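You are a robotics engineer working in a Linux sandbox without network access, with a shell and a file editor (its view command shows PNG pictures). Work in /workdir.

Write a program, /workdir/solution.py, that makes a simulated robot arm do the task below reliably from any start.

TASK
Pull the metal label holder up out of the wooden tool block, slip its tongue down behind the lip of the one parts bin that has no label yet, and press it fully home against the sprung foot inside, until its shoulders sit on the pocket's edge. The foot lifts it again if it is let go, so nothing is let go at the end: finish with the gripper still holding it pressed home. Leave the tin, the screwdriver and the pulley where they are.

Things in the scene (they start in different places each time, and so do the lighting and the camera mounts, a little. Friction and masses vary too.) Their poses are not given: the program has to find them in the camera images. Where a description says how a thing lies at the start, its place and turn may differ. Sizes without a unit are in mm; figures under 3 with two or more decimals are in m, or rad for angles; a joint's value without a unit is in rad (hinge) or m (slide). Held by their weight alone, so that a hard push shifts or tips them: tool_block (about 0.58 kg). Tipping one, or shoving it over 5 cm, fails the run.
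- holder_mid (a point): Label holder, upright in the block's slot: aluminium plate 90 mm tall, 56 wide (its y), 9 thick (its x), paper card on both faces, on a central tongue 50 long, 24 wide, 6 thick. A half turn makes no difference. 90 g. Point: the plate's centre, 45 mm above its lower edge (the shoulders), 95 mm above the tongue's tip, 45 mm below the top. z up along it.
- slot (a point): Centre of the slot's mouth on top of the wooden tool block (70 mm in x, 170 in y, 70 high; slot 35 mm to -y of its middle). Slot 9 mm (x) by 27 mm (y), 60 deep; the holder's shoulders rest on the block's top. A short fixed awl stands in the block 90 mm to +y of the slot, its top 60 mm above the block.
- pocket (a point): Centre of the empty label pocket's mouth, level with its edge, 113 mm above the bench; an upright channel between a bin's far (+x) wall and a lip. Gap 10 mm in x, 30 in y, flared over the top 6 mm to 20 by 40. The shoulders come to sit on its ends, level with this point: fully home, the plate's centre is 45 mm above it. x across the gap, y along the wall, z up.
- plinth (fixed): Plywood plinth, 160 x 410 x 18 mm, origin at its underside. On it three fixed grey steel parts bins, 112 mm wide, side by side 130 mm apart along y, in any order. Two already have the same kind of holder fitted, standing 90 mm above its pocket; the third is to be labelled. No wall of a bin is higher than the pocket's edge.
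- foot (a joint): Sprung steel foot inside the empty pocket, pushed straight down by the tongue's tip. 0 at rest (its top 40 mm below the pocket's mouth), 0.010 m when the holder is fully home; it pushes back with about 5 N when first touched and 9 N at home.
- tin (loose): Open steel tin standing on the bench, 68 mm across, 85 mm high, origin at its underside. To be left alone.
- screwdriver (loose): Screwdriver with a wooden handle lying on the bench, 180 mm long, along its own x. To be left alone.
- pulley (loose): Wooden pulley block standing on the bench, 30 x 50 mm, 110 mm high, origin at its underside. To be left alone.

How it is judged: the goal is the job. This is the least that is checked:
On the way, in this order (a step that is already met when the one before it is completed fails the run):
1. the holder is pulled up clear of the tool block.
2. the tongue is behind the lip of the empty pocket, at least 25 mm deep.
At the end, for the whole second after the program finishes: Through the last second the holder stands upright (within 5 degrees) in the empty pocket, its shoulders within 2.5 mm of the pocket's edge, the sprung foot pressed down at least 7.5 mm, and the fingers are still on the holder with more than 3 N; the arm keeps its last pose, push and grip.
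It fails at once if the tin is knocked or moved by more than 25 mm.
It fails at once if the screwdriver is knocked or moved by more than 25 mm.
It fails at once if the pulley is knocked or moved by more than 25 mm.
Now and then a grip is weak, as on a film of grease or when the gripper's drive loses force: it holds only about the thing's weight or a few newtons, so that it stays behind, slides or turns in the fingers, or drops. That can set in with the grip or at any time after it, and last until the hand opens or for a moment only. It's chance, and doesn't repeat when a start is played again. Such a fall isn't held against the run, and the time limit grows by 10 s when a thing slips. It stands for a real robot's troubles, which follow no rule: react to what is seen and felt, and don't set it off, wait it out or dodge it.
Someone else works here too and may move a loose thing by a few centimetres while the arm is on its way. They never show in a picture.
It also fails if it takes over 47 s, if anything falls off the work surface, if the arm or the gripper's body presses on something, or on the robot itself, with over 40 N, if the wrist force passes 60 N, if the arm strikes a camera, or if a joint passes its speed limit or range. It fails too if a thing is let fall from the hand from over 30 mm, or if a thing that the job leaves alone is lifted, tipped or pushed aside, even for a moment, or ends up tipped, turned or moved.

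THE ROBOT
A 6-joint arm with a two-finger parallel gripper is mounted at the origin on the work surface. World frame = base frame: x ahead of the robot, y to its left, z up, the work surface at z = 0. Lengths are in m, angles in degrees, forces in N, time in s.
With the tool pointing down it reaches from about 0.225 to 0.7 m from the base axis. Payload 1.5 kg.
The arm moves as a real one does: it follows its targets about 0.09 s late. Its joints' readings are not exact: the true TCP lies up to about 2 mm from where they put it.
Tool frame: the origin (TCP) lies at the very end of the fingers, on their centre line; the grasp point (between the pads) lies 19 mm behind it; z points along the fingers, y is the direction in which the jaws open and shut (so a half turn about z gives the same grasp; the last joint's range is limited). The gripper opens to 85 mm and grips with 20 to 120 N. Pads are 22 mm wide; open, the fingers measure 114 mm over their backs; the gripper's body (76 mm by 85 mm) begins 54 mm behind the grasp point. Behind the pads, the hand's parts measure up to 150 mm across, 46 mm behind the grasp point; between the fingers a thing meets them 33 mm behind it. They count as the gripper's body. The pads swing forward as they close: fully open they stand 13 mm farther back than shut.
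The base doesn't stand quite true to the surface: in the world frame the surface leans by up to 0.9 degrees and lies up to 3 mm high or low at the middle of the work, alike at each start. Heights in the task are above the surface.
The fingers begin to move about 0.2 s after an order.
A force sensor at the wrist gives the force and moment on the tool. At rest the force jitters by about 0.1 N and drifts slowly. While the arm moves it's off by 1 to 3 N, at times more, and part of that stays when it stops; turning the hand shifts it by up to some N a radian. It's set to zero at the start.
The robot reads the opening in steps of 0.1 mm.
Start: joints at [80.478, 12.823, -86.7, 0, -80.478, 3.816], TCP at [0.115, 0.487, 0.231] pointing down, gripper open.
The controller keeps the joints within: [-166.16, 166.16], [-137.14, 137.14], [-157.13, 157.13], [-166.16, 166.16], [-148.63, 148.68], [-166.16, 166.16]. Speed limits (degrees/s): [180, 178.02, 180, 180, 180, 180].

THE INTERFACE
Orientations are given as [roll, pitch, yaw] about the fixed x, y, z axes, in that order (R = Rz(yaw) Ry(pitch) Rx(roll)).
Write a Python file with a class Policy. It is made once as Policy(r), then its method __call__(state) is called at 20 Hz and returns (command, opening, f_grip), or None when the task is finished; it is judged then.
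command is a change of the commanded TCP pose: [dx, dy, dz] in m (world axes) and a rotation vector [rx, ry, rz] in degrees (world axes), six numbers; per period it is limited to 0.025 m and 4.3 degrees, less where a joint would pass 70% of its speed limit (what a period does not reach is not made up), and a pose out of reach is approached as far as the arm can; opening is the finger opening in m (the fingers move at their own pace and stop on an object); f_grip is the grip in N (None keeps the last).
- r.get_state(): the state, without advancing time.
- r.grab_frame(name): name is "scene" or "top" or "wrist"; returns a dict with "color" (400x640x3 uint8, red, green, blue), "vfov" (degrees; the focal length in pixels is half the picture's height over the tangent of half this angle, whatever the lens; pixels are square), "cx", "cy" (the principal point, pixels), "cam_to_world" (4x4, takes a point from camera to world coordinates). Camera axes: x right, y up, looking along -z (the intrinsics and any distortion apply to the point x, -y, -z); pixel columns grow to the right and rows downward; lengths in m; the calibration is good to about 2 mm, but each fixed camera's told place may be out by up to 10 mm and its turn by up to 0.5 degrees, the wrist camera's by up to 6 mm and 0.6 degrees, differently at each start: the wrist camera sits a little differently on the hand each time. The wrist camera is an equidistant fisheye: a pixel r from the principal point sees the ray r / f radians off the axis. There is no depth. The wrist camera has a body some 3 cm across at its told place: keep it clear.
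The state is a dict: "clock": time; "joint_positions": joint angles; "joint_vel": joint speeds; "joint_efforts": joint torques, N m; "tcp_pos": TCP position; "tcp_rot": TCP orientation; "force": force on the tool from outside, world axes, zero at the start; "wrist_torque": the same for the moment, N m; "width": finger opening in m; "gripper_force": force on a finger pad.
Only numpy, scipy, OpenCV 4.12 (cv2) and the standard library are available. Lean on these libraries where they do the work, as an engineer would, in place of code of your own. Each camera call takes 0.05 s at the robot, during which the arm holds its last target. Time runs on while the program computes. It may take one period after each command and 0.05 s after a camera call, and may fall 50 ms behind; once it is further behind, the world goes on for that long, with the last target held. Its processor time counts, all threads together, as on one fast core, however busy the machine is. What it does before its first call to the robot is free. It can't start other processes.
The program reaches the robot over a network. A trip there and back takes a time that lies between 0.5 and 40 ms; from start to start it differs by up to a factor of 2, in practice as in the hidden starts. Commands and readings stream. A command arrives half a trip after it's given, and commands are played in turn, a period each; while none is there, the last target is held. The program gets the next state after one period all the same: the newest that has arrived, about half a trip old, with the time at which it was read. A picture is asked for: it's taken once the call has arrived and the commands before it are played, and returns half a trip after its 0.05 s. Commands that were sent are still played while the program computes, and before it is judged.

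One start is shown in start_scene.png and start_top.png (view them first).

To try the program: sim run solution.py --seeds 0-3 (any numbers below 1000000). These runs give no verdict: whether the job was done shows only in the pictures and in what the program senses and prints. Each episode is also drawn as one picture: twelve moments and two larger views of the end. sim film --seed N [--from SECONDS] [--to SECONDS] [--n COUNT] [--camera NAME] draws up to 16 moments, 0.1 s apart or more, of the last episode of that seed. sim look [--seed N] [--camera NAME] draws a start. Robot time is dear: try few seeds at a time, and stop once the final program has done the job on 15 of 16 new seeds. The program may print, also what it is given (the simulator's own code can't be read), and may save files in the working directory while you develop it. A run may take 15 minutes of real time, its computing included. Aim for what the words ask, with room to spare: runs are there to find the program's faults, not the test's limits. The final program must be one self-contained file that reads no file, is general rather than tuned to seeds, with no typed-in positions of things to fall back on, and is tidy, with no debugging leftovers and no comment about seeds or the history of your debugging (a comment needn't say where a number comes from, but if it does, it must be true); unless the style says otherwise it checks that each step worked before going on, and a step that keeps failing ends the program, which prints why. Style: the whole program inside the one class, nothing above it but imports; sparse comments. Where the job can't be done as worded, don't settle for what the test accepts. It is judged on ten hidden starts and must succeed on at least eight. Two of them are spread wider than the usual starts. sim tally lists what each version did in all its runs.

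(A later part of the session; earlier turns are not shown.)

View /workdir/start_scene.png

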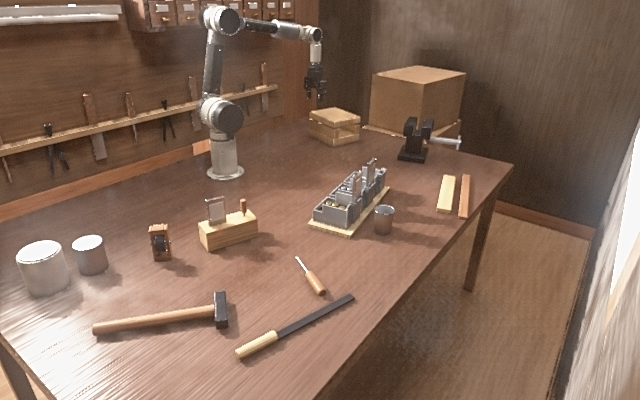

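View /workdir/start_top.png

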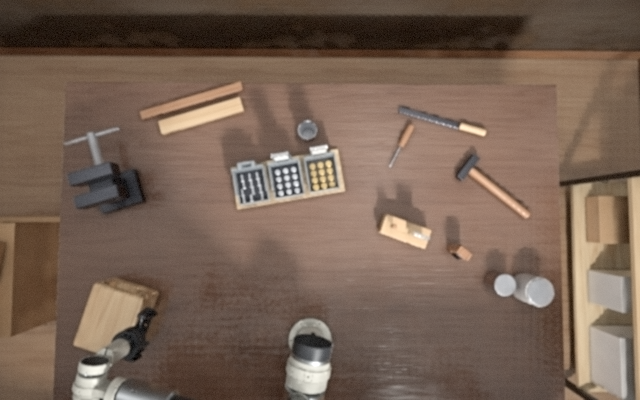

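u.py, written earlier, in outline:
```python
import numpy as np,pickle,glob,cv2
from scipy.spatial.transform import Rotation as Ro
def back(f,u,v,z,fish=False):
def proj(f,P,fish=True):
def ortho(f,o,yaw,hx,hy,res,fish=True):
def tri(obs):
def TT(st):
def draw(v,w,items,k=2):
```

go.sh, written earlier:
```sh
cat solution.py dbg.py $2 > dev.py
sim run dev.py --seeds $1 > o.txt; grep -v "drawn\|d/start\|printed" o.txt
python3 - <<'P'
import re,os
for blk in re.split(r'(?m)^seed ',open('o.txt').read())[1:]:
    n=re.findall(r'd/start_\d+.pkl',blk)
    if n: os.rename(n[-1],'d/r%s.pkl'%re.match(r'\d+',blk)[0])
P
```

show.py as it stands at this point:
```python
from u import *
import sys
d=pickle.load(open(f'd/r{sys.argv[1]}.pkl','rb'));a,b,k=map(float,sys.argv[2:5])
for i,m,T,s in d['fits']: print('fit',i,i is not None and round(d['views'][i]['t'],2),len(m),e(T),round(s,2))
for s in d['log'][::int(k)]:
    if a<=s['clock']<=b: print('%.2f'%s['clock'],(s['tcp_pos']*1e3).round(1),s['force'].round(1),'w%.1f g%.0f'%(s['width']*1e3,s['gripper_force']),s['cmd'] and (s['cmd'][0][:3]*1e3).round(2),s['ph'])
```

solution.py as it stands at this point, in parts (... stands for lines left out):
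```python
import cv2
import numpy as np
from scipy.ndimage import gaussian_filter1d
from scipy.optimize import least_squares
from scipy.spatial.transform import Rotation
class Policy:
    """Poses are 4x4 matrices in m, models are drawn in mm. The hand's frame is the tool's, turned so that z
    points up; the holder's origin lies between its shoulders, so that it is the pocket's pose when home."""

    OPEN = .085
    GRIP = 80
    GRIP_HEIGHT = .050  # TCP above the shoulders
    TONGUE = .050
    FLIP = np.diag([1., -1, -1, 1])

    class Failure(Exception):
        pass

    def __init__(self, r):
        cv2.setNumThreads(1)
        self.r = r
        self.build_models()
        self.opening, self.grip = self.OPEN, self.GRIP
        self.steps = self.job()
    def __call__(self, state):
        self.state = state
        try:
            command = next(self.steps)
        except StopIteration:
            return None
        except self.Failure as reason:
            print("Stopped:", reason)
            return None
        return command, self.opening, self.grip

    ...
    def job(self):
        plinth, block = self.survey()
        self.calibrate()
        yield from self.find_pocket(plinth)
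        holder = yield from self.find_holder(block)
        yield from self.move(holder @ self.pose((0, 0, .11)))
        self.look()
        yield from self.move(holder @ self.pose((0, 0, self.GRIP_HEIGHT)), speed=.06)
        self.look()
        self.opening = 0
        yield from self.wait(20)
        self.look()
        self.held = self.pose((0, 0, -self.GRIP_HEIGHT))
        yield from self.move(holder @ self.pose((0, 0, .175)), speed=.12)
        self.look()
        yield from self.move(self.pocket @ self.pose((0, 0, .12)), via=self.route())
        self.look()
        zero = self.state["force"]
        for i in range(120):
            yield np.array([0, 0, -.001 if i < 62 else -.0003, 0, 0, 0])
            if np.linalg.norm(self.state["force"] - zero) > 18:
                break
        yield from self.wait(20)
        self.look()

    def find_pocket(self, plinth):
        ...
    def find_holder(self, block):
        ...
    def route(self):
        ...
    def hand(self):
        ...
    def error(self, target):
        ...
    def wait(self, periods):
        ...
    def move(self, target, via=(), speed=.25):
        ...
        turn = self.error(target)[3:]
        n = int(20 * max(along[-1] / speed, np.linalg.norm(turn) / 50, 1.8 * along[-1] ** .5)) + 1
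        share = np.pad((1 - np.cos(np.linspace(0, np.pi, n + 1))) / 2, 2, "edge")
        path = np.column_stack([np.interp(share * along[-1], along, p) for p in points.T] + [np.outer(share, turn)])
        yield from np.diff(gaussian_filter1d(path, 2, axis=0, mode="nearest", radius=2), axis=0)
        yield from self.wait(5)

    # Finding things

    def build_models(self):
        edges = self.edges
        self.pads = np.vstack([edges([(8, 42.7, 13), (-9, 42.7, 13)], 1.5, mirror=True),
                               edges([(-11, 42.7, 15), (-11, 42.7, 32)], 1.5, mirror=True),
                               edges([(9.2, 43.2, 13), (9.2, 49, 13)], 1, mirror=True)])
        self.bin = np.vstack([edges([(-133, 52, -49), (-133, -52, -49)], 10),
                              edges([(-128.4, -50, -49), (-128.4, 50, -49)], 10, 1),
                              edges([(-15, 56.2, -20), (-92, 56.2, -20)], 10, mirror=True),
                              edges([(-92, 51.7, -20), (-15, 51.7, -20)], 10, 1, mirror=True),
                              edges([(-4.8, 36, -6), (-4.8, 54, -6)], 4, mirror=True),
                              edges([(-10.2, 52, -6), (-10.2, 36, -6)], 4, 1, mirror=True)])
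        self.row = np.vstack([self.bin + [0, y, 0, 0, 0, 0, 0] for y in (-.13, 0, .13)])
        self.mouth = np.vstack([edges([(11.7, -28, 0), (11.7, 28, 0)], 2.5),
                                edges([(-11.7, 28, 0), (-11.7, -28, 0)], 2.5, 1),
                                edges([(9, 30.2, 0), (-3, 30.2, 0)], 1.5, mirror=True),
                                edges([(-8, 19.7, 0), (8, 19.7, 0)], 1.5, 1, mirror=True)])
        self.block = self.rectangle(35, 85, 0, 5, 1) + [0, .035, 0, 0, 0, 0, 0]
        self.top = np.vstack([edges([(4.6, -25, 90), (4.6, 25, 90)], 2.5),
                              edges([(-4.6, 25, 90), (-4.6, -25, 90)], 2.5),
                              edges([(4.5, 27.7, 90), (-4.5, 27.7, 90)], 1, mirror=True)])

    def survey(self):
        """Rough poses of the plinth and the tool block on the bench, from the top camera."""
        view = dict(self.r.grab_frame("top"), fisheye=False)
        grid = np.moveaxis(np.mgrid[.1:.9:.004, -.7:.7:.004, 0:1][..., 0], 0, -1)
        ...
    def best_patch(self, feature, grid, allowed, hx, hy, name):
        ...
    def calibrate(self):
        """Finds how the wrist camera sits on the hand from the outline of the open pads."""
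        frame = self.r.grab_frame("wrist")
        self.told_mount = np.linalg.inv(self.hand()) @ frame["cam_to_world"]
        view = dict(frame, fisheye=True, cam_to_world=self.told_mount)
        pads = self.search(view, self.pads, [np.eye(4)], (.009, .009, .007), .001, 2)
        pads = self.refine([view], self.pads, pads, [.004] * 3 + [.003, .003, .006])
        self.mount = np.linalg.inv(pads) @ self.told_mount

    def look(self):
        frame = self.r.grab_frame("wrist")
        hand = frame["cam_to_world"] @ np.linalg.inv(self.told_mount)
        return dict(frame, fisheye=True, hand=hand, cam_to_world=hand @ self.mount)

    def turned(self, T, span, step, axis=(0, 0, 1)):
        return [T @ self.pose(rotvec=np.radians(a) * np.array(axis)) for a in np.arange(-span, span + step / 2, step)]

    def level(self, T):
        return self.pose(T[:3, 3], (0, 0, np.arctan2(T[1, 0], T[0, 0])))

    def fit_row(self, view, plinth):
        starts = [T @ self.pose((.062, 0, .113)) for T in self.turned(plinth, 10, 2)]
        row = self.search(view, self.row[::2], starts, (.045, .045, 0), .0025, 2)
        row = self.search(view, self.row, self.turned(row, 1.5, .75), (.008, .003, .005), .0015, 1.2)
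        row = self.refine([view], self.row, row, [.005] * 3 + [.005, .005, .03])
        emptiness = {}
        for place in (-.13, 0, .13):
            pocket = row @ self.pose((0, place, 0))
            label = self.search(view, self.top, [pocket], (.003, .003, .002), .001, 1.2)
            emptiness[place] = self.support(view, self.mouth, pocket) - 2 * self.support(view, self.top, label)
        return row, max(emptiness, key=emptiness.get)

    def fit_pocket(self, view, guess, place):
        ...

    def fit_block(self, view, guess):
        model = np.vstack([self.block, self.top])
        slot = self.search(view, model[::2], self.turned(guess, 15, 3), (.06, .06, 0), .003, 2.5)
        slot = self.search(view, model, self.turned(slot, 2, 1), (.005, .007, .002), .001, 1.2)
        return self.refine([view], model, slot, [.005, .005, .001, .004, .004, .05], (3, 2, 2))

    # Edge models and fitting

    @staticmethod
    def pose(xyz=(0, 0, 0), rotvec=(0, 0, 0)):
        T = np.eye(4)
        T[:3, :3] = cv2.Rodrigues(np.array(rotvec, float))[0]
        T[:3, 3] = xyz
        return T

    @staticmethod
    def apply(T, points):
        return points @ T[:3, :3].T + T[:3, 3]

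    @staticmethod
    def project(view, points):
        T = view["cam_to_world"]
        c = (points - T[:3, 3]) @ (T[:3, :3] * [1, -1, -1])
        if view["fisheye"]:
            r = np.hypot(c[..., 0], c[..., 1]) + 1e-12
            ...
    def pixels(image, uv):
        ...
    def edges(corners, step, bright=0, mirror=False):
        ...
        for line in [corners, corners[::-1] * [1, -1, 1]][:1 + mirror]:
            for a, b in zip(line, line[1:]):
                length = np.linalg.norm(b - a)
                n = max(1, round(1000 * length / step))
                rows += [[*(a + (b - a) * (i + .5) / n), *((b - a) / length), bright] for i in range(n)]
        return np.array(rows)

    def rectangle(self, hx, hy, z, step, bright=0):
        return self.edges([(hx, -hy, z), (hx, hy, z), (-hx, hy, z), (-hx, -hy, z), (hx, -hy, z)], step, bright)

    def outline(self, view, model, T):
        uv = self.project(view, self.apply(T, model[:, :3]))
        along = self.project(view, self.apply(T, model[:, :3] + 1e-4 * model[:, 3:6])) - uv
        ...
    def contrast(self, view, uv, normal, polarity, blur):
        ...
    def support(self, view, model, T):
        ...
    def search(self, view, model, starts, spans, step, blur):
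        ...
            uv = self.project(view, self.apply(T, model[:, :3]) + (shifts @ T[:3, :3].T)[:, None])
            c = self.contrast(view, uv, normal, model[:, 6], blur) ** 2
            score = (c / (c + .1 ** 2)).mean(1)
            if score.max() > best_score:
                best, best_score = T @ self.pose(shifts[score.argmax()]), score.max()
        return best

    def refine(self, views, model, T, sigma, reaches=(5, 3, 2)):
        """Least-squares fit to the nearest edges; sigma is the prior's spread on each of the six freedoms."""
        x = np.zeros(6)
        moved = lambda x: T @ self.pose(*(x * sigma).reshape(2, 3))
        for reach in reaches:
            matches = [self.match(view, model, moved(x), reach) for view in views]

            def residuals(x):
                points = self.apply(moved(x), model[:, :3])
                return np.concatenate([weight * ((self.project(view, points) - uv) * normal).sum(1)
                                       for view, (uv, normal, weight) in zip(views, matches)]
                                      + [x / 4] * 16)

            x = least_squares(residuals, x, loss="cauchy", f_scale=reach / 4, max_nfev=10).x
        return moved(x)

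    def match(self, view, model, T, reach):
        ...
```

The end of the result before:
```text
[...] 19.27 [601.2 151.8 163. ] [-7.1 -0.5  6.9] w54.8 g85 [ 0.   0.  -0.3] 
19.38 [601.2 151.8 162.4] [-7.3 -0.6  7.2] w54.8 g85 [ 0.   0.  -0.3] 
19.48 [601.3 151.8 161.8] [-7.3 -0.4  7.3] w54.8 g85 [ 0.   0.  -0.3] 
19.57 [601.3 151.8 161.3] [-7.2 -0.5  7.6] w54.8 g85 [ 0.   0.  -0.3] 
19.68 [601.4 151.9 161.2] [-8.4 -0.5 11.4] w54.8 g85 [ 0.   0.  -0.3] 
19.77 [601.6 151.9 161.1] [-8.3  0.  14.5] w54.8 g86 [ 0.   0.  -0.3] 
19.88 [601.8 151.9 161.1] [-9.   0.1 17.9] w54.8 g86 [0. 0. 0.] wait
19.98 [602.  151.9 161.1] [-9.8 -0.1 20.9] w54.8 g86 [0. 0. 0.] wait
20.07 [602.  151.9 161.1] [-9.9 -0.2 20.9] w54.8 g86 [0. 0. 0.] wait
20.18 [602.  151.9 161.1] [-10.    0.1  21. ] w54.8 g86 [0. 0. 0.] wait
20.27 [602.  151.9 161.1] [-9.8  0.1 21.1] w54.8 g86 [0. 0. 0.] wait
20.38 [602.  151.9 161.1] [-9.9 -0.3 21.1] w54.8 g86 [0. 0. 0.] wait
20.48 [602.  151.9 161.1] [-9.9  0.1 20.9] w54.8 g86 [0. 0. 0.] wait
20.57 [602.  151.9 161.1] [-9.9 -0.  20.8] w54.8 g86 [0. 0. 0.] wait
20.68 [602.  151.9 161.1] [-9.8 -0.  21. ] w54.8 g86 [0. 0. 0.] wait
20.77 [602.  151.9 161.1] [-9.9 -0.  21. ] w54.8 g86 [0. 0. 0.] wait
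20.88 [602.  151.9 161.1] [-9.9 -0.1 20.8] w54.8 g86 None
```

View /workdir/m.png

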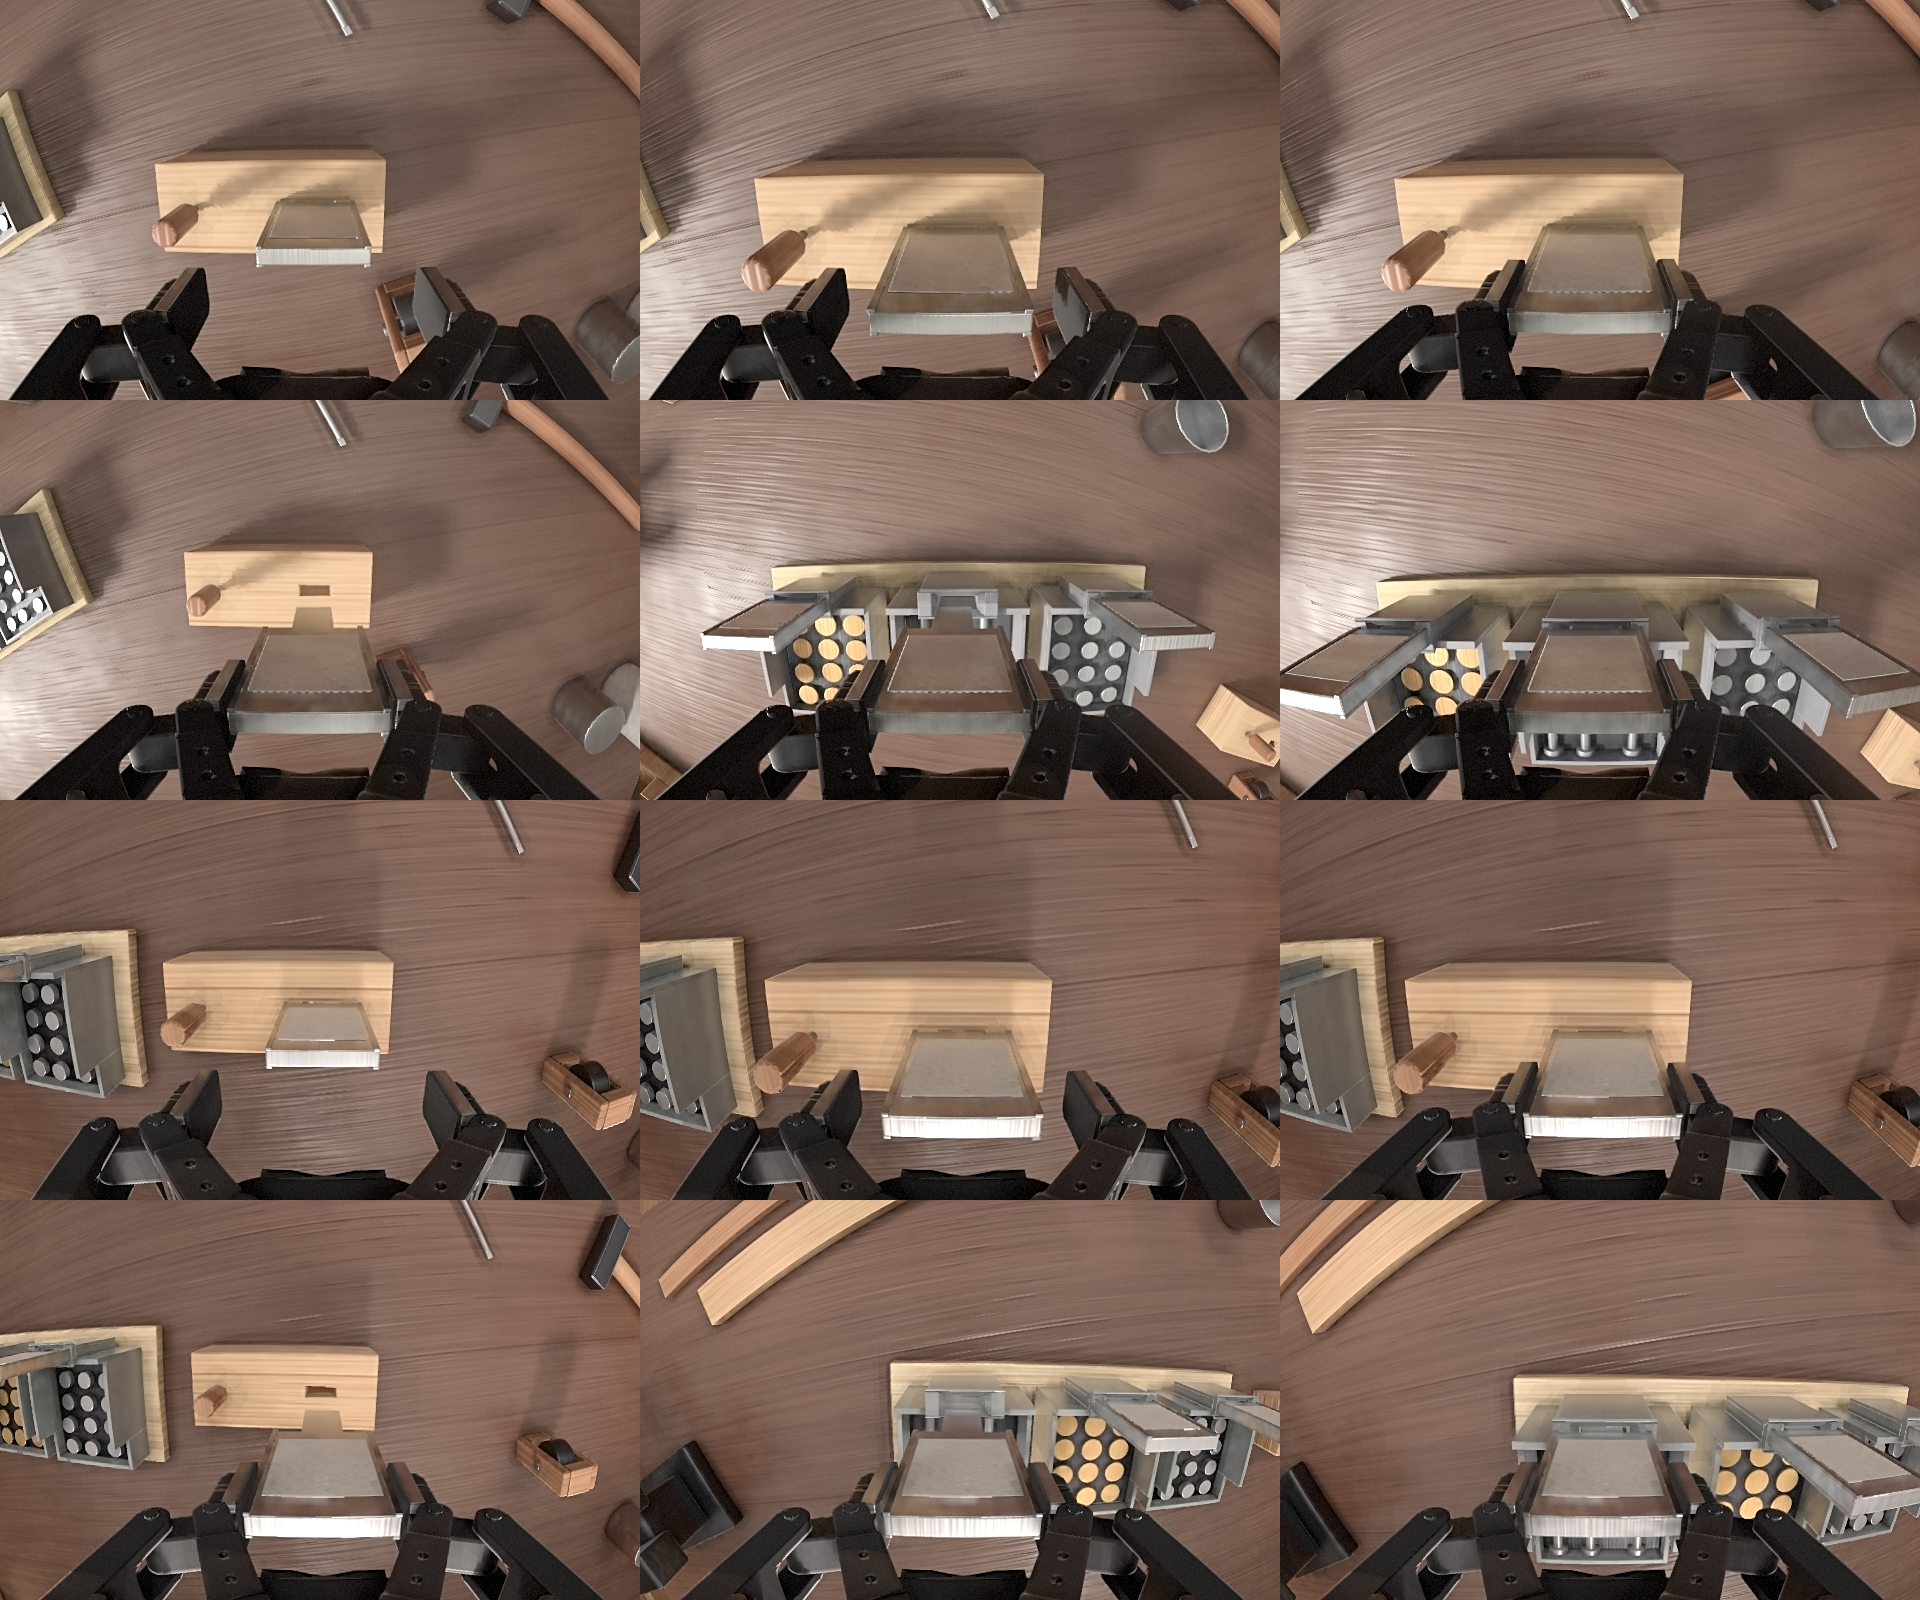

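```bash
cd /workdir; cat > t4.py <<'E'
from u import *
from solution import Policy
v=Policy(None);ims=[]
for s in(1,2):
  d=pickle.load(open(f'd/r{s}.pkl','rb'));W=d['views'];H=d['fits'][-1][2];held=inv(W[5]['hand'])@H;print(e(held))
  for i in(5,7,8):
    Z,Y=np.mgrid[-.06:.11:.00025,.04:-.04:-.00025]
    im=v.pixels(W[i]['color'],v.project(W[i],v.apply(W[i]['hand']@held,np.stack([0*Z+.005,Y,Z],-1))))[...,::-1].copy()
    im[::40,::5]=(0,0,255);im[::5,::40]=(0,0,255);ims.append(im)
a=np.hstack(ims);b=np.hstack([cv2.resize(W[i]['color'][170:350,200:440,::-1],None,fx=4,fy=4,interpolation=cv2.INTER_CUBIC) for i in(7,8)])
cv2.imwrite('m.png',np.vstack([a,b]))
E
python3 t4.py
```

View /workdir/m.png

```text
[ -0.27   0.13 -51.1    0.09   0.08  -0.03]
[ -0.83  -0.11 -51.53   0.1    0.15  -0.08]
```

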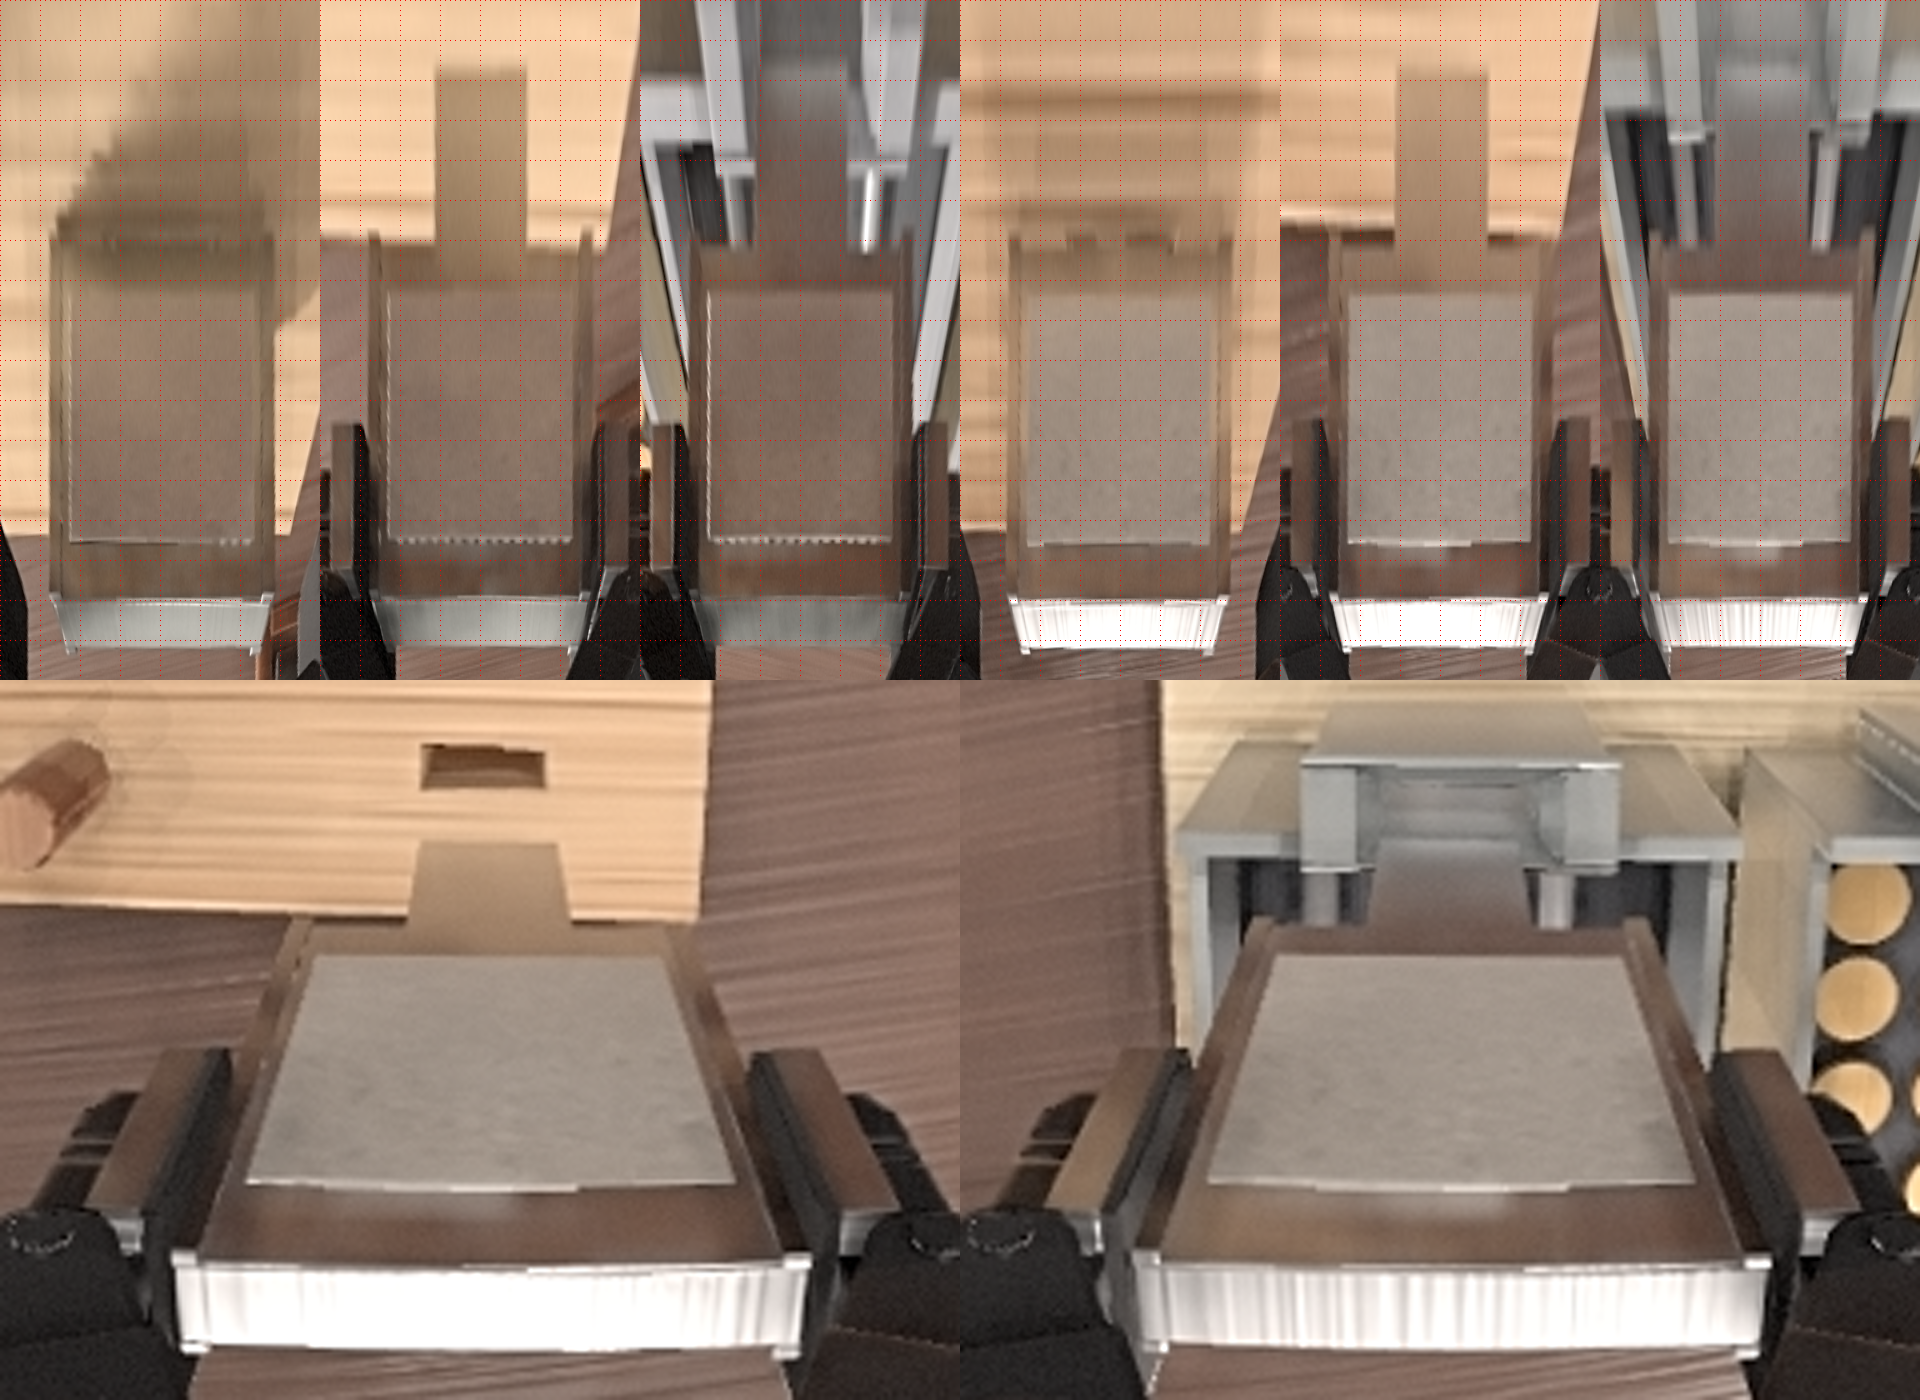

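```bash
cd /workdir; cat > mid.py <<'E'
    # The job

    def job(self):
        plinth, block = self.survey()
        self.calibrate()
        yield from self.find_pocket(plinth)
        self.slot = block @ self.pose((0, -.035, .07))
        yield from self.pull_out()
        yield from self.carry()
        yield from self.insert()
        yield from self.press_home()
        print("The holder is pressed home.")

    def find_pocket(self, plinth):
        for back in (.02, -.01, .05):
            yield from self.move(plinth @ self.pose((-back, 0, .26)))
            row, self.place = self.fit_row(self.look(), plinth)
            if row is None:
                continue
            guess = row @ self.pose((0, self.place, 0))
            yield from self.move(self.level(guess) @ self.pose((-.05, 0, .12)))
            self.pocket = self.fit_pocket(self.look(), guess)
            if self.pocket is not None:
                return
        raise self.Failure("the empty pocket was not found")

    def find_holder(self):
        for _ in range(4):
            for offset in ((-.05, 0, .18), (-.02, 0, .12)):
                yield from self.move(self.level(self.slot) @ self.pose(offset))
                slot = self.fit_block(self.look(), self.slot)
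                if slot is None:
                    break
                self.slot = slot
            else:
                return
        raise self.Failure("the holder was not found in the tool block")

    def pull_out(self):
        for _ in range(5):
            yield from self.find_holder()
            yield from self.move(self.slot @ self.pose((0, 0, .1)), settle=0)
            if (yield from self.grasp(self.slot)):
                yield from self.move_holder(self.slot, .025)
                if self.slip() < .003:
                    return
                yield from self.move(self.slot @ self.pose((0, 0, self.GRIP_HEIGHT + .003)), speed=.03, guard=6)
            yield from self.release()
            yield from self.rise(self.slot[2, 3] + .12)
        raise self.Failure("the holder could not be pulled out of the tool block")

    def grasp(self, holder):
        if not (yield from self.move(holder @ self.pose((0, 0, self.GRIP_HEIGHT)), speed=.035, guard=8)):
            return False
        self.held = self.pose((0, 0, -self.GRIP_HEIGHT))
        if self.slip() > .008:
            return False
        return (yield from self.close()) and self.slip() < np.inf

    def carry(self):
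        yield from self.move_holder(self.slot, self.CARRY_HEIGHT - self.slot[2, 3], settle=0)
        self.check_held()
        yield from self.move_holder(self.pocket, self.HOVER, via=self.route())

    def route(self):
        """Waypoints for the hand that take the holder round the fitted labels, on their near side."""
        x, y, z = (np.linalg.inv(self.pocket) @ self.hand() @ self.held)[:3, 3]
        labels = np.array([(0, p - self.place) for p in self.PLACES if p != self.place])
        if np.linalg.norm(np.linspace((x, y), (0, 0))[:, None] - labels, axis=2).min() > .09:
            return []
        lane, end = -.07, np.copysign(.23, y + self.place) - self.place
        corners = [(lane, 0)]
        if x > lane:
            corners = [(x, end)] * int(abs(y + self.place) < .23) + [(lane, end)] + corners
        return [(self.pocket @ self.pose((*c, z)) @ np.linalg.inv(self.held))[:3, 3] for c in corners]

    def insert(self):
        for _ in range(4):
            self.check_held()
            if np.linalg.norm(self.tip()[:2]) > .0025 or self.lean() > 1.5:
                yield from self.rise(self.aim[2, 3] + .015 - self.tip()[2])
                yield from self.move_holder(self.pocket, self.HOVER)
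            self.zero = self.state["force"]
            if (yield from self.push(8, depth=.032)) == "deep":
                return
            yield from self.rise(self.aim[2, 3] + .02 - self.tip()[2])
        raise self.Failure("the tongue does not go into the pocket")

    def press_home(self):
        for _ in range(4):
            outcome = yield from self.push(self.PRESS, depth=self.TONGUE + .004)
            slip = self.slip()
            if outcome == "firm" and slip < .003 and self.tip()[2] < .003 - self.TONGUE and self.lean() < 3:
                return
            yield from self.regrip()
        raise self.Failure("the holder could not be pressed home")

    def regrip(self):
        """Leaves the holder standing in the pocket and takes a fresh hold of it."""
        for _ in range(3):
            yield from self.release()
            yield from self.move(self.pocket @ self.pose((0, 0, .115)))
            holder = self.fit_standing(self.look())
            if holder is not None and (yield from self.grasp(holder)):
                yield from self.move_holder(self.pocket, .02)
                return
        raise self.Failure("the holder could not be gripped again in the pocket")

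    # The grip

    def close(self):
        self.opening, self.grip = 0, self.GRIP
        for _ in range(20):
            yield from self.wait(1)
            if self.state["gripper_force"] > self.GRIP / 2:
                break
        yield from self.wait(3)
        return self.gripping()

    def release(self):
        self.opening = self.OPEN
        yield from self.wait(10)

    def gripping(self):
        return abs(self.state["width"] - .055) < .005

    def slip(self):
        """Measures the holder's pose in the hand afresh; returns how far its ends have shifted."""
        held = self.fit_held(self.look())
        if held is None:
            return np.inf
        ends = np.array([(0, 0, 0), (0, 0, .09)])
        shift = np.linalg.norm(self.apply(held, ends) - self.apply(self.held, ends), axis=1).max()
        self.held = held
        return shift

    def check_held(self):
        slip = self.slip()
        if not self.gripping():
            raise self.Failure("the holder was dropped")
        if slip > .003:
            self.grip = 120

    def tip(self):
        return self.apply(np.linalg.inv(self.pocket) @ self.hand() @ self.held, np.array([0, 0, -self.TONGUE]))

    def lean(self):
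        return np.degrees(np.arccos(min(1, self.pocket[:3, 2] @ (self.hand() @ self.held)[:3, 2])))

    # Motion

    def hand(self):
        turn = Rotation.from_euler("xyz", self.state["tcp_rot"], degrees=True)
        return self.pose(self.state["tcp_pos"], turn.as_rotvec()) @ self.FLIP

    def wait(self, periods):
        for _ in range(periods):
            yield np.zeros(6)

    def move(self, target, via=(), speed=.3, guard=np.inf, settle=5):
        """Moves the hand smoothly; backs off and returns False if it meets more force than the guard."""
        points = np.array([self.aim[:3, 3], *via, target[:3, 3]])
        along = np.r_[0, np.linalg.norm(np.diff(points, axis=0), axis=1).cumsum()]
        turn = Rotation.from_matrix(target[:3, :3] @ self.aim[:3, :3].T).as_rotvec(degrees=True)
        n = int(20 * max(along[-1] / speed, np.linalg.norm(turn) / 50, 2 * along[-1] ** .5)) + 1
        share = np.pad((1 - np.cos(np.linspace(0, np.pi, n + 1))) / 2, 2, "edge")
        path = np.column_stack([np.interp(share * along[-1], along, p) for p in points.T] + [np.outer(share, turn)])
        zero = self.state["force"]
        for step in np.diff(gaussian_filter1d(path, 2, axis=0, mode="nearest", radius=2), axis=0):
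            yield step
            if np.linalg.norm(self.state["force"] - zero) > guard:
                yield np.r_[self.state["tcp_pos"] - self.aim[:3, 3], 0, 0, 0]
                return False
        yield from self.wait(settle)
        if settle and abs(self.state["tcp_pos"] - self.aim[:3, 3]).max() > .005:
            yield from self.wait(5)
            self.aim = self.hand()
        return True

    def move_holder(self, socket, height, **how):
        yield from self.move(socket @ self.pose((0, 0, height)) @ np.linalg.inv(self.held), **how)

    def rise(self, height):
        if height > self.aim[2, 3]:
            yield from self.move(self.pose((0, 0, height - self.aim[2, 3])) @ self.aim)

    def push(self, force, depth):
        """Feeds the tongue down the pocket, giving way sideways, until it bears the force or reaches the depth."""
        axes, steady = self.pocket[:3, :3], 0
        for _ in range(120):
            felt = (self.state["force"] - self.zero) @ axes
            steady = steady + 1 if felt[2] > .85 * force else 0
            if not self.gripping():
                break
            if steady >= 8:
                return "firm"
            if -self.tip()[2] > depth:
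                return "deep"
            if depth < self.TONGUE and felt[2] < 3:
                feed = .0014
            else:
                feed = np.clip(4e-5 * (force - felt[2]), -.001, .0006)
            give = 3e-5 * (felt[:2] - np.clip(felt[:2], -2, 2))
            yield np.r_[axes @ [*give, -feed], 0, 0, 0]

E
cat > fits.py <<'E'
    def fit_row(self, view, plinth):
        """The middle pocket's pose, and the place along the row of the bin with no label."""
        starts = [T @ self.pose((.062, 0, .113)) for T in self.turned(plinth, 10, 2)]
        row = self.search(view, self.row[::2], starts, (.045, .045, 0), .0025, 2)
        row = self.search(view, self.row, self.turned(row, 1.5, .75), (.008, .003, .005), .0015, 1.2)
        row = self.refine(view, self.row, row, [.005] * 5 + [.03])
        labels = []
        for place in self.PLACES:
            label = self.search(view, self.top, [row @ self.pose((0, place, 0))], (.003, .003, .002), .001, 1.2)
            labels.append((self.support(view, self.top, label), place))
        (least, place), (second, _), _ = sorted(labels)
        if self.support(view, self.row, row) < .65 or second - least < .2:
            return None, None
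        return row, place

    def fit_pocket(self, view, guess):
        model = np.vstack([self.mouth, self.bin])
        pocket = self.search(view, model, self.turned(guess, 2, 1), (.012, .009, .003), .0015, 1.2)
        model = np.vstack([self.mouth, self.shifted(self.row, -self.place)])
        pocket = self.refine(view, model, pocket, [.005] * 5 + [.03])
        return pocket if self.support(view, self.mouth, pocket) > .6 else None

    def fit_block(self, view, guess):
        model = np.vstack([self.block, self.top])
        slot = self.search(view, model[::2], self.turned(guess, 21, 3), (.066, .066, 0), .003, 2.5)
        slot = self.search(view, model, self.turned(slot, 2, 1), (.005, .007, .002), .001, 1.2)
        slot = self.refine(view, model, slot, [.005, .005, .001, .004, .004, .05])
        return slot if min(self.support(view, part, slot) for part in (self.block, self.top)) > .6 else None

    def fit_standing(self, view):
        """The pose to grip a holder by that stands, perhaps leaning, on the sprung foot."""
        pivot = self.pocket @ self.pose((0, 0, -.023))
        starts = [T @ self.pose((0, 0, .033)) for rolled in self.turned(pivot, 10, 2, axis=0)
                  for T in self.turned(rolled, 8, 2, axis=1)]
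        holder = self.search(view, self.plate, starts, (.002, .002, .002), .001, 1.5)
        holder = self.refine(view, self.plate, holder, [.001] * 3 + [.02, .02, .05])
        if self.support(view, self.plate, holder) < .45:
            return None
        local = np.linalg.inv(self.pocket) @ holder
        return self.pocket @ self.pose(local[:3, 3] * [1, 0, 1], Rotation.from_matrix(local[:3, :3]).as_rotvec() * [0, 1, 1])

    def fit_held(self, view):
        """The holder can slide between the pads and swing about the line through them."""
        view["cam_to_world"] = self.mount
        sigma = [.002, .001, .003, .003, .02, .01]
        near = self.search(view, self.holder, [self.held], (.003, .001, .003), .001, 1.2)
        near = self.refine(view, self.holder, near, sigma)
        if min(self.support(view, part, near) for part in (self.top[:40], self.plate)) > .75:
            return near
        starts = [T @ self.pose((0, 0, -.025)) @ self.held for T in self.turned(self.pose((0, 0, .015)), 30, 2, axis=1)]
        far = self.search(view, self.holder[::2], starts, (.01, 0, .028), .0012, 1.5)
        far = self.refine(view, self.holder, far, sigma)
        score, held = max((self.support(view, self.holder, near) + .08, near),
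                          (self.support(view, self.holder, far), far), key=lambda fit: fit[0])
        return held if score > .5 else None

E
python3 - <<'E'
s=open('solution.py').read()
def cut(a,b,new):
    global s
    s=s[:s.index(a)]+new+s[s.index(b):]
def rep(a,b):
    global s
    assert a in s,a
    s=s.replace(a,b)
cut('    # The job','    # Finding things',open('mid.py').read())
cut('    def fit_row','    # Edge models',open('fits.py').read())
cut('    def refine','    def match','''    def refine(self, view, model, T, sigma):
        """Least-squares fit to the nearest edges; sigma is the prior's spread on each of the six freedoms."""
        def moved(x):
            return T @ self.pose(*(x * sigma).reshape(2, 3))

        def residuals(x, uv, normal, weight):
            miss = self.project(view, self.apply(moved(x), model[:, :3])) - uv
            return np.r_[weight * (miss * normal).sum(1), np.tile(x / 4, 16)]  # split to escape the robust loss

        x = np.zeros(6)
        for reach in (4, 2, 2):
            matches = self.match(view, model, moved(x), reach)
            x = least_squares(residuals, x, args=matches, loss="cauchy", f_scale=reach / 4, max_nfev=8).x
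        return moved(x)

''')
cut('    def turned','    def level','''    def turned(self, T, span, step, axis=2):
        return [T @ self.pose(rotvec=np.radians(a) * np.eye(3)[axis]) for a in np.arange(-span, span + step / 2, step)]

''')
rep('self.refine([view],','self.refine(view,')
rep('    def rectangle','''    @staticmethod
    def shifted(model, y):
        return model + [0, y, 0, 0, 0, 0, 0]

    def rectangle''')
rep('self.bin + [0, y, 0, 0, 0, 0, 0] for y in (-.13, 0, .13)','self.shifted(self.bin, y) for y in self.PLACES')
rep('self.rectangle(35, 85, 0, 5, 1) + [0, .035, 0, 0, 0, 0, 0]','self.shifted(self.rectangle(35, 85, 0, 5, 1), .035)')
rep('''(-4.5, 27.7, 90)], 1, mirror=True)])
''','''(-4.5, 27.7, 90)], 1, mirror=True)])
        self.card = edges([(5.2, -23, 14), (5.2, 23, 14), (5.2, 23, 76), (5.2, -23, 76), (5.2, -23, 14)], 4)
        self.plate = np.vstack([self.top[:40], self.card, edges([(6, 28, 2), (6, 28, 38)], 5, mirror=True)])
        self.holder = np.vstack([self.plate, edges([(4.5, 14, 0), (4.5, 24, 0)], 2.5, mirror=True),
                                 edges([(3, 12, -8), (3, 12, -50), (3, -12, -50), (3, -12, -8)], 3.5)])
''')
rep('''    TONGUE = .050
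''','''    TONGUE = .050
    CARRY_HEIGHT = .200  # of the shoulders, so that the tongue clears the awl
    HOVER = .075  # shoulders above the pocket
    PRESS = 19
    PLACES = (-.13, 0, .13)
''')
rep('''        return command, self''','''        self.aim[:3, 3] += command[:3]
        self.aim[:3, :3] = Rotation.from_rotvec(command[3:], degrees=True).as_matrix() @ self.aim[:3, :3]
        return command, self''')
rep('''        plinth, block = self.survey()''','''        self.aim = self.hand()
        plinth, block = self.survey()''')
open('solution.py','w').write(s)
E
cat >> dbg.py <<'E'
    def e(s, T): return np.r_[T[:3,3]*1e3, Rotation.from_matrix(T[:3,:3]).as_rotvec(degrees=True)].round(1).tolist()
    def slip(s):
        n = len(s.fits); o = super().slip()
        print('%.1f' % s.state['clock'], s.log[-1]['ph'], 'slip %.1f' % (o*1e3), s.e(s.held), [round(float(f[3]),2) for f in s.fits[n:]], 'w%.1f g%.0f' % (s.state['width']*1e3, s.state['gripper_force'])); return o
    def push(s, *a, **k):
        o = yield from super().push(*a, **k)
        print('%.1f' % s.state['clock'], 'push', o, (s.tip()*1e3).round(1), 'lean %.1f' % s.lean(), (s.state['force']-s.zero).round(1)); return o
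E
bash go.sh 3-10
```

```text
seed 3: ran (28.61 s, 2.4 s of it while the program computed)
  peaks (forces smoothed over 0.04 s; joint_speed as a share of its limit): {'wrist_N': 20.11, 'joint_speed': 0.4}
    9.6 pull_out/grasp/move/wait slip 1.0 [0.7, 0.2, -49.3, -0.0, 0.0, -0.3] [0.61] w85.0 g0
    10.3 pull_out/grasp/close/wait slip 1.3 [0.6, -0.9, -50.0, 0.0, -0.1, -0.4] [0.58, 0.62] w54.7 g86
    11.3 pull_out/move_holder/move/wait slip 4.7 [-1.6, -0.0, -54.1, 0.0, 0.0, -0.2] [0.71] w54.7 g84
    19.1 pull_out/grasp/move/wait slip 2.2 [-0.9, -1.3, -50.9, 0.1, 1.5, -0.4] [0.6, 0.56] w85.0 g0
    19.9 pull_out/grasp/close/wait slip 58.1 [-53.2, -0.9, -76.3, -0.0, 28.3, -0.3] [0.6, 0.79] w54.7 g86
    21.1 pull_out/move_holder/move/wait slip 5.1 [-55.6, 0.2, -80.6, -0.1, 28.1, -0.5] [0.87] w54.7 g85
    Stopped: the holder was not found in the tool block
seed 4: ran (37.07 s, 2.04 s of it while the program computed)
  peaks (forces smoothed over 0.04 s; joint_speed as a share of its limit): {'wrist_N': 18.47, 'joint_speed': 0.52}
    10.0 pull_out/grasp/move/wait slip 75.5 [-61.6, 0.0, -93.7, -0.0, 26.7, -0.2] [0.6, 0.97] w85.0 g0
    16.8 pull_out/grasp/move/wait slip 2.6 [1.2, -1.2, -48.1, -0.0, -0.2, -0.1] [0.6] w85.0 g0
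    17.5 pull_out/grasp/close/wait slip 0.8 [1.7, -1.0, -47.6, -0.0, -0.1, 0.1] [0.64] w54.8 g85
    18.4 pull_out/move_holder/move/wait slip 5.0 [-0.6, -0.1, -51.9, -0.1, -0.2, -0.1] [0.7] w54.8 g85
    26.2 pull_out/grasp/move/wait slip 1.8 [0.3, -1.3, -51.2, -0.1, -0.4, 0.2] [0.56, 0.48] w85.0 g0
    27.0 pull_out/grasp/close/wait slip 2.2 [1.0, -0.4, -53.0, -0.1, -1.4, 0.2] [0.56, 0.57] w54.8 g86
    28.0 pull_out/move_holder/move/wait slip 0.8 [0.4, -0.5, -52.5, -0.1, -0.8, 0.2] [0.7] w54.8 g84
    29.0 carry/move_holder/move slip 1.2 [0.8, -0.6, -51.6, -0.3, -0.7, 0.3] [0.83] w54.8 g84
    31.2 carry/move_holder/move/wait slip 0.9 [1.0, -0.6, -50.8, -0.4, -0.5, 0.4] [0.97] w54.8 g84
    33.5 push deep [  0.2   0.4 -32. ] lean 0.1 [-0.2  0.3 -0.1]
    35.7 push firm [  1.3   0.2 -51. ] lean 0.1 [-3.  -0.9 18.9]
    35.7 press_home/push/push slip 0.7 [0.5, -0.6, -50.4, -0.4, -0.0, 0.0] [0.63] w54.8 g86
    The holder is pressed home.
seed 5: ran (22.0 s, 0.97 s of it while the program computed)
  peaks (forces smoothed over 0.04 s; joint_speed as a share of its limit): {'wrist_N': 20.27, 'joint_speed': 0.36}
    10.9 pull_out/grasp/move/wait slip 3.8 [-1.3, -0.1, -53.5, 0.0, -0.1, 0.3] [0.62] w85.0 g0
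    11.7 pull_out/grasp/close/wait slip 0.9 [-1.3, 0.1, -54.4, -0.0, -0.2, 0.2] [0.65] w54.8 g85
    12.6 pull_out/move_holder/move/wait slip 0.6 [-1.2, 0.0, -53.9, 0.0, -0.0, 0.3] [0.77] w54.7 g84
    13.5 carry/move_holder/move slip 0.7 [-0.9, -0.0, -53.2, 0.0, 0.0, 0.4] [0.93] w54.7 g84
    16.1 carry/move_holder/move/wait slip 0.2 [-0.8, -0.1, -53.1, -0.0, -0.1, 0.5] [0.99] w54.7 g84
    18.4 push deep [  0.3   0.4 -32.4] lean 0.2 [0.3 0.2 0.2]
    20.6 push firm [  1.4   0.3 -50.8] lean 0.4 [-2.3 -1.2 18. ]
    20.6 press_home/push/push slip 0.4 [-1.2, -0.0, -53.2, 0.0, 0.1, 0.5] [0.87] w54.8 g86
    The holder is pressed home.
seed 6: ran (23.01 s, 1.12 s of it while the program computed)
  peaks (forces smoothed over 0.04 s; joint_speed as a share of its limit): {'wrist_N': 19.67, 'joint_speed': 0.36}
    11.2 pull_out/grasp/move/wait slip 2.3 [-0.6, -0.8, -51.8, -0.1, -0.4, -0.1] [0.66] w85.0 g0
    11.9 pull_out/grasp/close/wait slip 1.0 [0.0, -0.2, -52.3, -0.0, -0.5, -0.1] [0.64] w54.8 g85
    12.8 pull_out/move_holder/move/wait slip 0.7 [-0.3, -0.2, -52.9, -0.0, -0.1, -0.1] [0.77] w54.8 g84
    13.7 carry/move_holder/move slip 0.2 [-0.1, -0.2, -53.0, -0.1, -0.3, -0.1] [0.7, 0.72] w54.8 g84
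    16.6 carry/move_holder/move/wait slip 0.4 [-0.2, -0.2, -53.4, -0.1, -0.4, -0.0] [0.84] w54.8 g84
    19.4 push deep [  0.4  -0.2 -32.7] lean 0.1 [-0.  -0.1  0.2]
    21.6 push firm [  1.1   0.1 -51.8] lean 0.3 [-2.5 -2.6 18.5]
    21.6 press_home/push/push slip 1.6 [-0.3, -0.2, -52.0, -0.1, 0.3, -0.1] [0.67] w54.8 g86
    The holder is pressed home.
seed 7: ran (19.64 s, 0.84 s of it while the program computed)
  peaks (forces smoothed over 0.04 s; joint_speed as a share of its limit): {'wrist_N': 18.29, 'joint_speed': 0.27}
    9.8 pull_out/grasp/move/wait slip 3.7 [-0.7, 0.0, -53.6, -0.1, -0.0, 0.1] [0.73] w85.0 g0
    10.4 pull_out/grasp/close/wait slip 0.2 [-0.6, 0.0, -53.8, -0.1, -0.1, 0.3] [0.79] w54.8 g86
    11.3 pull_out/move_holder/move/wait slip 0.3 [-0.9, -0.1, -53.8, -0.1, 0.2, 0.3] [0.8] w54.8 g84
    12.3 carry/move_holder/move slip 1.1 [-0.3, -0.1, -52.8, -0.2, 0.2, 0.3] [0.97] w54.8 g84
    13.9 carry/move_holder/move/wait slip 0.2 [-0.2, -0.3, -52.9, -0.3, 0.1, 0.3] [0.99] w54.8 g84
    16.2 push deep [  0.3   0.3 -33.1] lean 0.2 [ 0.2  0.2 -0. ]
    18.2 push firm [  1.3   0.7 -50.2] lean 0.4 [-2.6 -0.7 19.3]
    18.2 press_home/push/push slip 0.6 [-0.8, -0.2, -52.7, -0.3, 0.6, 0.3] [0.79] w54.8 g86
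    The holder is pressed home.
seed 8: ran (21.12 s, 0.97 s of it while the program computed)
  peaks (forces smoothed over 0.04 s; joint_speed as a share of its limit): {'wrist_N': 19.79, 'joint_speed': 0.38}
    10.0 pull_out/grasp/move/wait slip 3.2 [0.3, -0.0, -52.9, -0.0, -1.1, 0.2] [0.66] w85.0 g0
    10.8 pull_out/grasp/close/wait slip 0.7 [0.7, 0.1, -53.0, -0.1, -0.9, 0.2] [0.62, 0.62] w54.8 g85
    11.8 pull_out/move_holder/move/wait slip 1.6 [-0.3, -0.0, -51.7, -0.1, 0.3, 0.1] [0.77] w54.8 g84
    12.8 carry/move_holder/move slip 0.3 [0.1, -0.1, -51.7, -0.1, 0.1, 0.2] [0.82] w54.8 g84
    15.3 carry/move_holder/move/wait slip 0.6 [0.3, -0.1, -51.3, -0.1, 0.2, 0.3] [0.98] w54.8 g84
    17.6 push deep [  0.5  -0.2 -32.3] lean 0.1 [-0.5 -0.1 -0.3]
    19.7 push firm [  1.4   0.5 -51.1] lean 0.1 [-2.2 -3.1 20.3]
    19.7 press_home/push/push slip 0.7 [-0.3, -0.1, -50.9, -0.1, 0.8, 0.4] [0.74] w54.8 g86
    The holder is pressed home.
seed 9: ran (40.33 s, 3.08 s of it while the program computed)
  peaks (forces smoothed over 0.04 s; joint_speed as a share of its limit): {'wrist_N': 1.32, 'joint_speed': 0.34}
    10.2 pull_out/grasp/move/wait slip 72.5 [-62.9, -0.9, -86.1, -0.1, 29.2, -0.3] [0.47, 0.79] w85.0 g0
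    17.1 pull_out/grasp/move/wait slip 76.4 [-64.8, 0.1, -90.6, -0.0, 28.7, -0.1] [0.5, 0.97] w85.0 g0
    23.8 pull_out/grasp/move/wait slip 75.1 [-64.3, 0.1, -88.9, -0.1, 29.0, -0.2] [0.53, 0.79] w85.0 g0
    30.5 pull_out/grasp/move/wait slip 72.8 [-63.1, -0.6, -86.3, -0.1, 29.3, -0.3] [0.5, 0.77] w85.0 g0
    37.3 pull_out/grasp/move/wait slip 63.2 [-57.4, -0.4, -76.3, -0.2, 29.2, -0.6] [0.49, 0.78] w85.0 g0
    Stopped: the holder could not be pulled out of the tool block
seed 10: ran (29.17 s, 1.07 s of it while the program computed)
  peaks (forces smoothed over 0.04 s; joint_speed as a share of its limit): {'wrist_N': 21.32, 'joint_speed': 0.4}
    10.6 pull_out/grasp/move/wait slip 4.3 [-0.6, -0.4, -54.0, -0.0, -0.7, -0.0] [0.58] w85.0 g0
    11.4 pull_out/grasp/close/wait slip 0.9 [-0.5, -0.0, -54.6, -0.1, -1.0, -0.2] [0.6] w54.8 g86
    12.3 pull_out/move_holder/move/wait slip 1.9 [-0.1, 0.1, -53.2, -0.1, -0.5, -0.1] [0.85] w55.8 g17
    13.2 carry/move_holder/move slip 0.4 [0.0, 0.2, -53.0, 0.2, -0.6, -0.0] [0.85] w55.8 g17
    15.6 carry/move_holder/move/wait slip 0.7 [0.2, 0.1, -52.6, 0.1, -0.4, 0.0] [0.97] w55.8 g17
    17.9 push deep [  0.1   0.3 -32.1] lean 0.2 [ 0.2 -0.3 -0.3]
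    19.6 push deep [  0.5  -0.4 -54.4] lean 0.1 [-0.8 -0.9  6.6]
    19.6 press_home/push/push slip 8.1 [-0.0, 0.1, -44.4, 0.1, -0.3, -0.1] [0.68, 0.81] w54.8 g85
    23.6 press_home/regrip/grasp/move/wait slip 1.6 [-0.4, -0.5, -51.3, -0.0, -0.2, 0.3] [0.83] w85.0 g0
    24.3 press_home/regrip/grasp/close/wait slip 1.0 [-0.4, -0.2, -52.2, -0.1, -0.4, 0.4] [0.84] w54.8 g84
    27.8 push firm [  0.8   0.4 -51.2] lean 0.2 [-3.3 -2.1 21.7]
    27.8 press_home/push/push slip 0.5 [-0.7, -0.2, -51.9, -0.1, -0.0, 0.3] [0.82] w54.8 g86
    The holder is pressed home.
8 run
```

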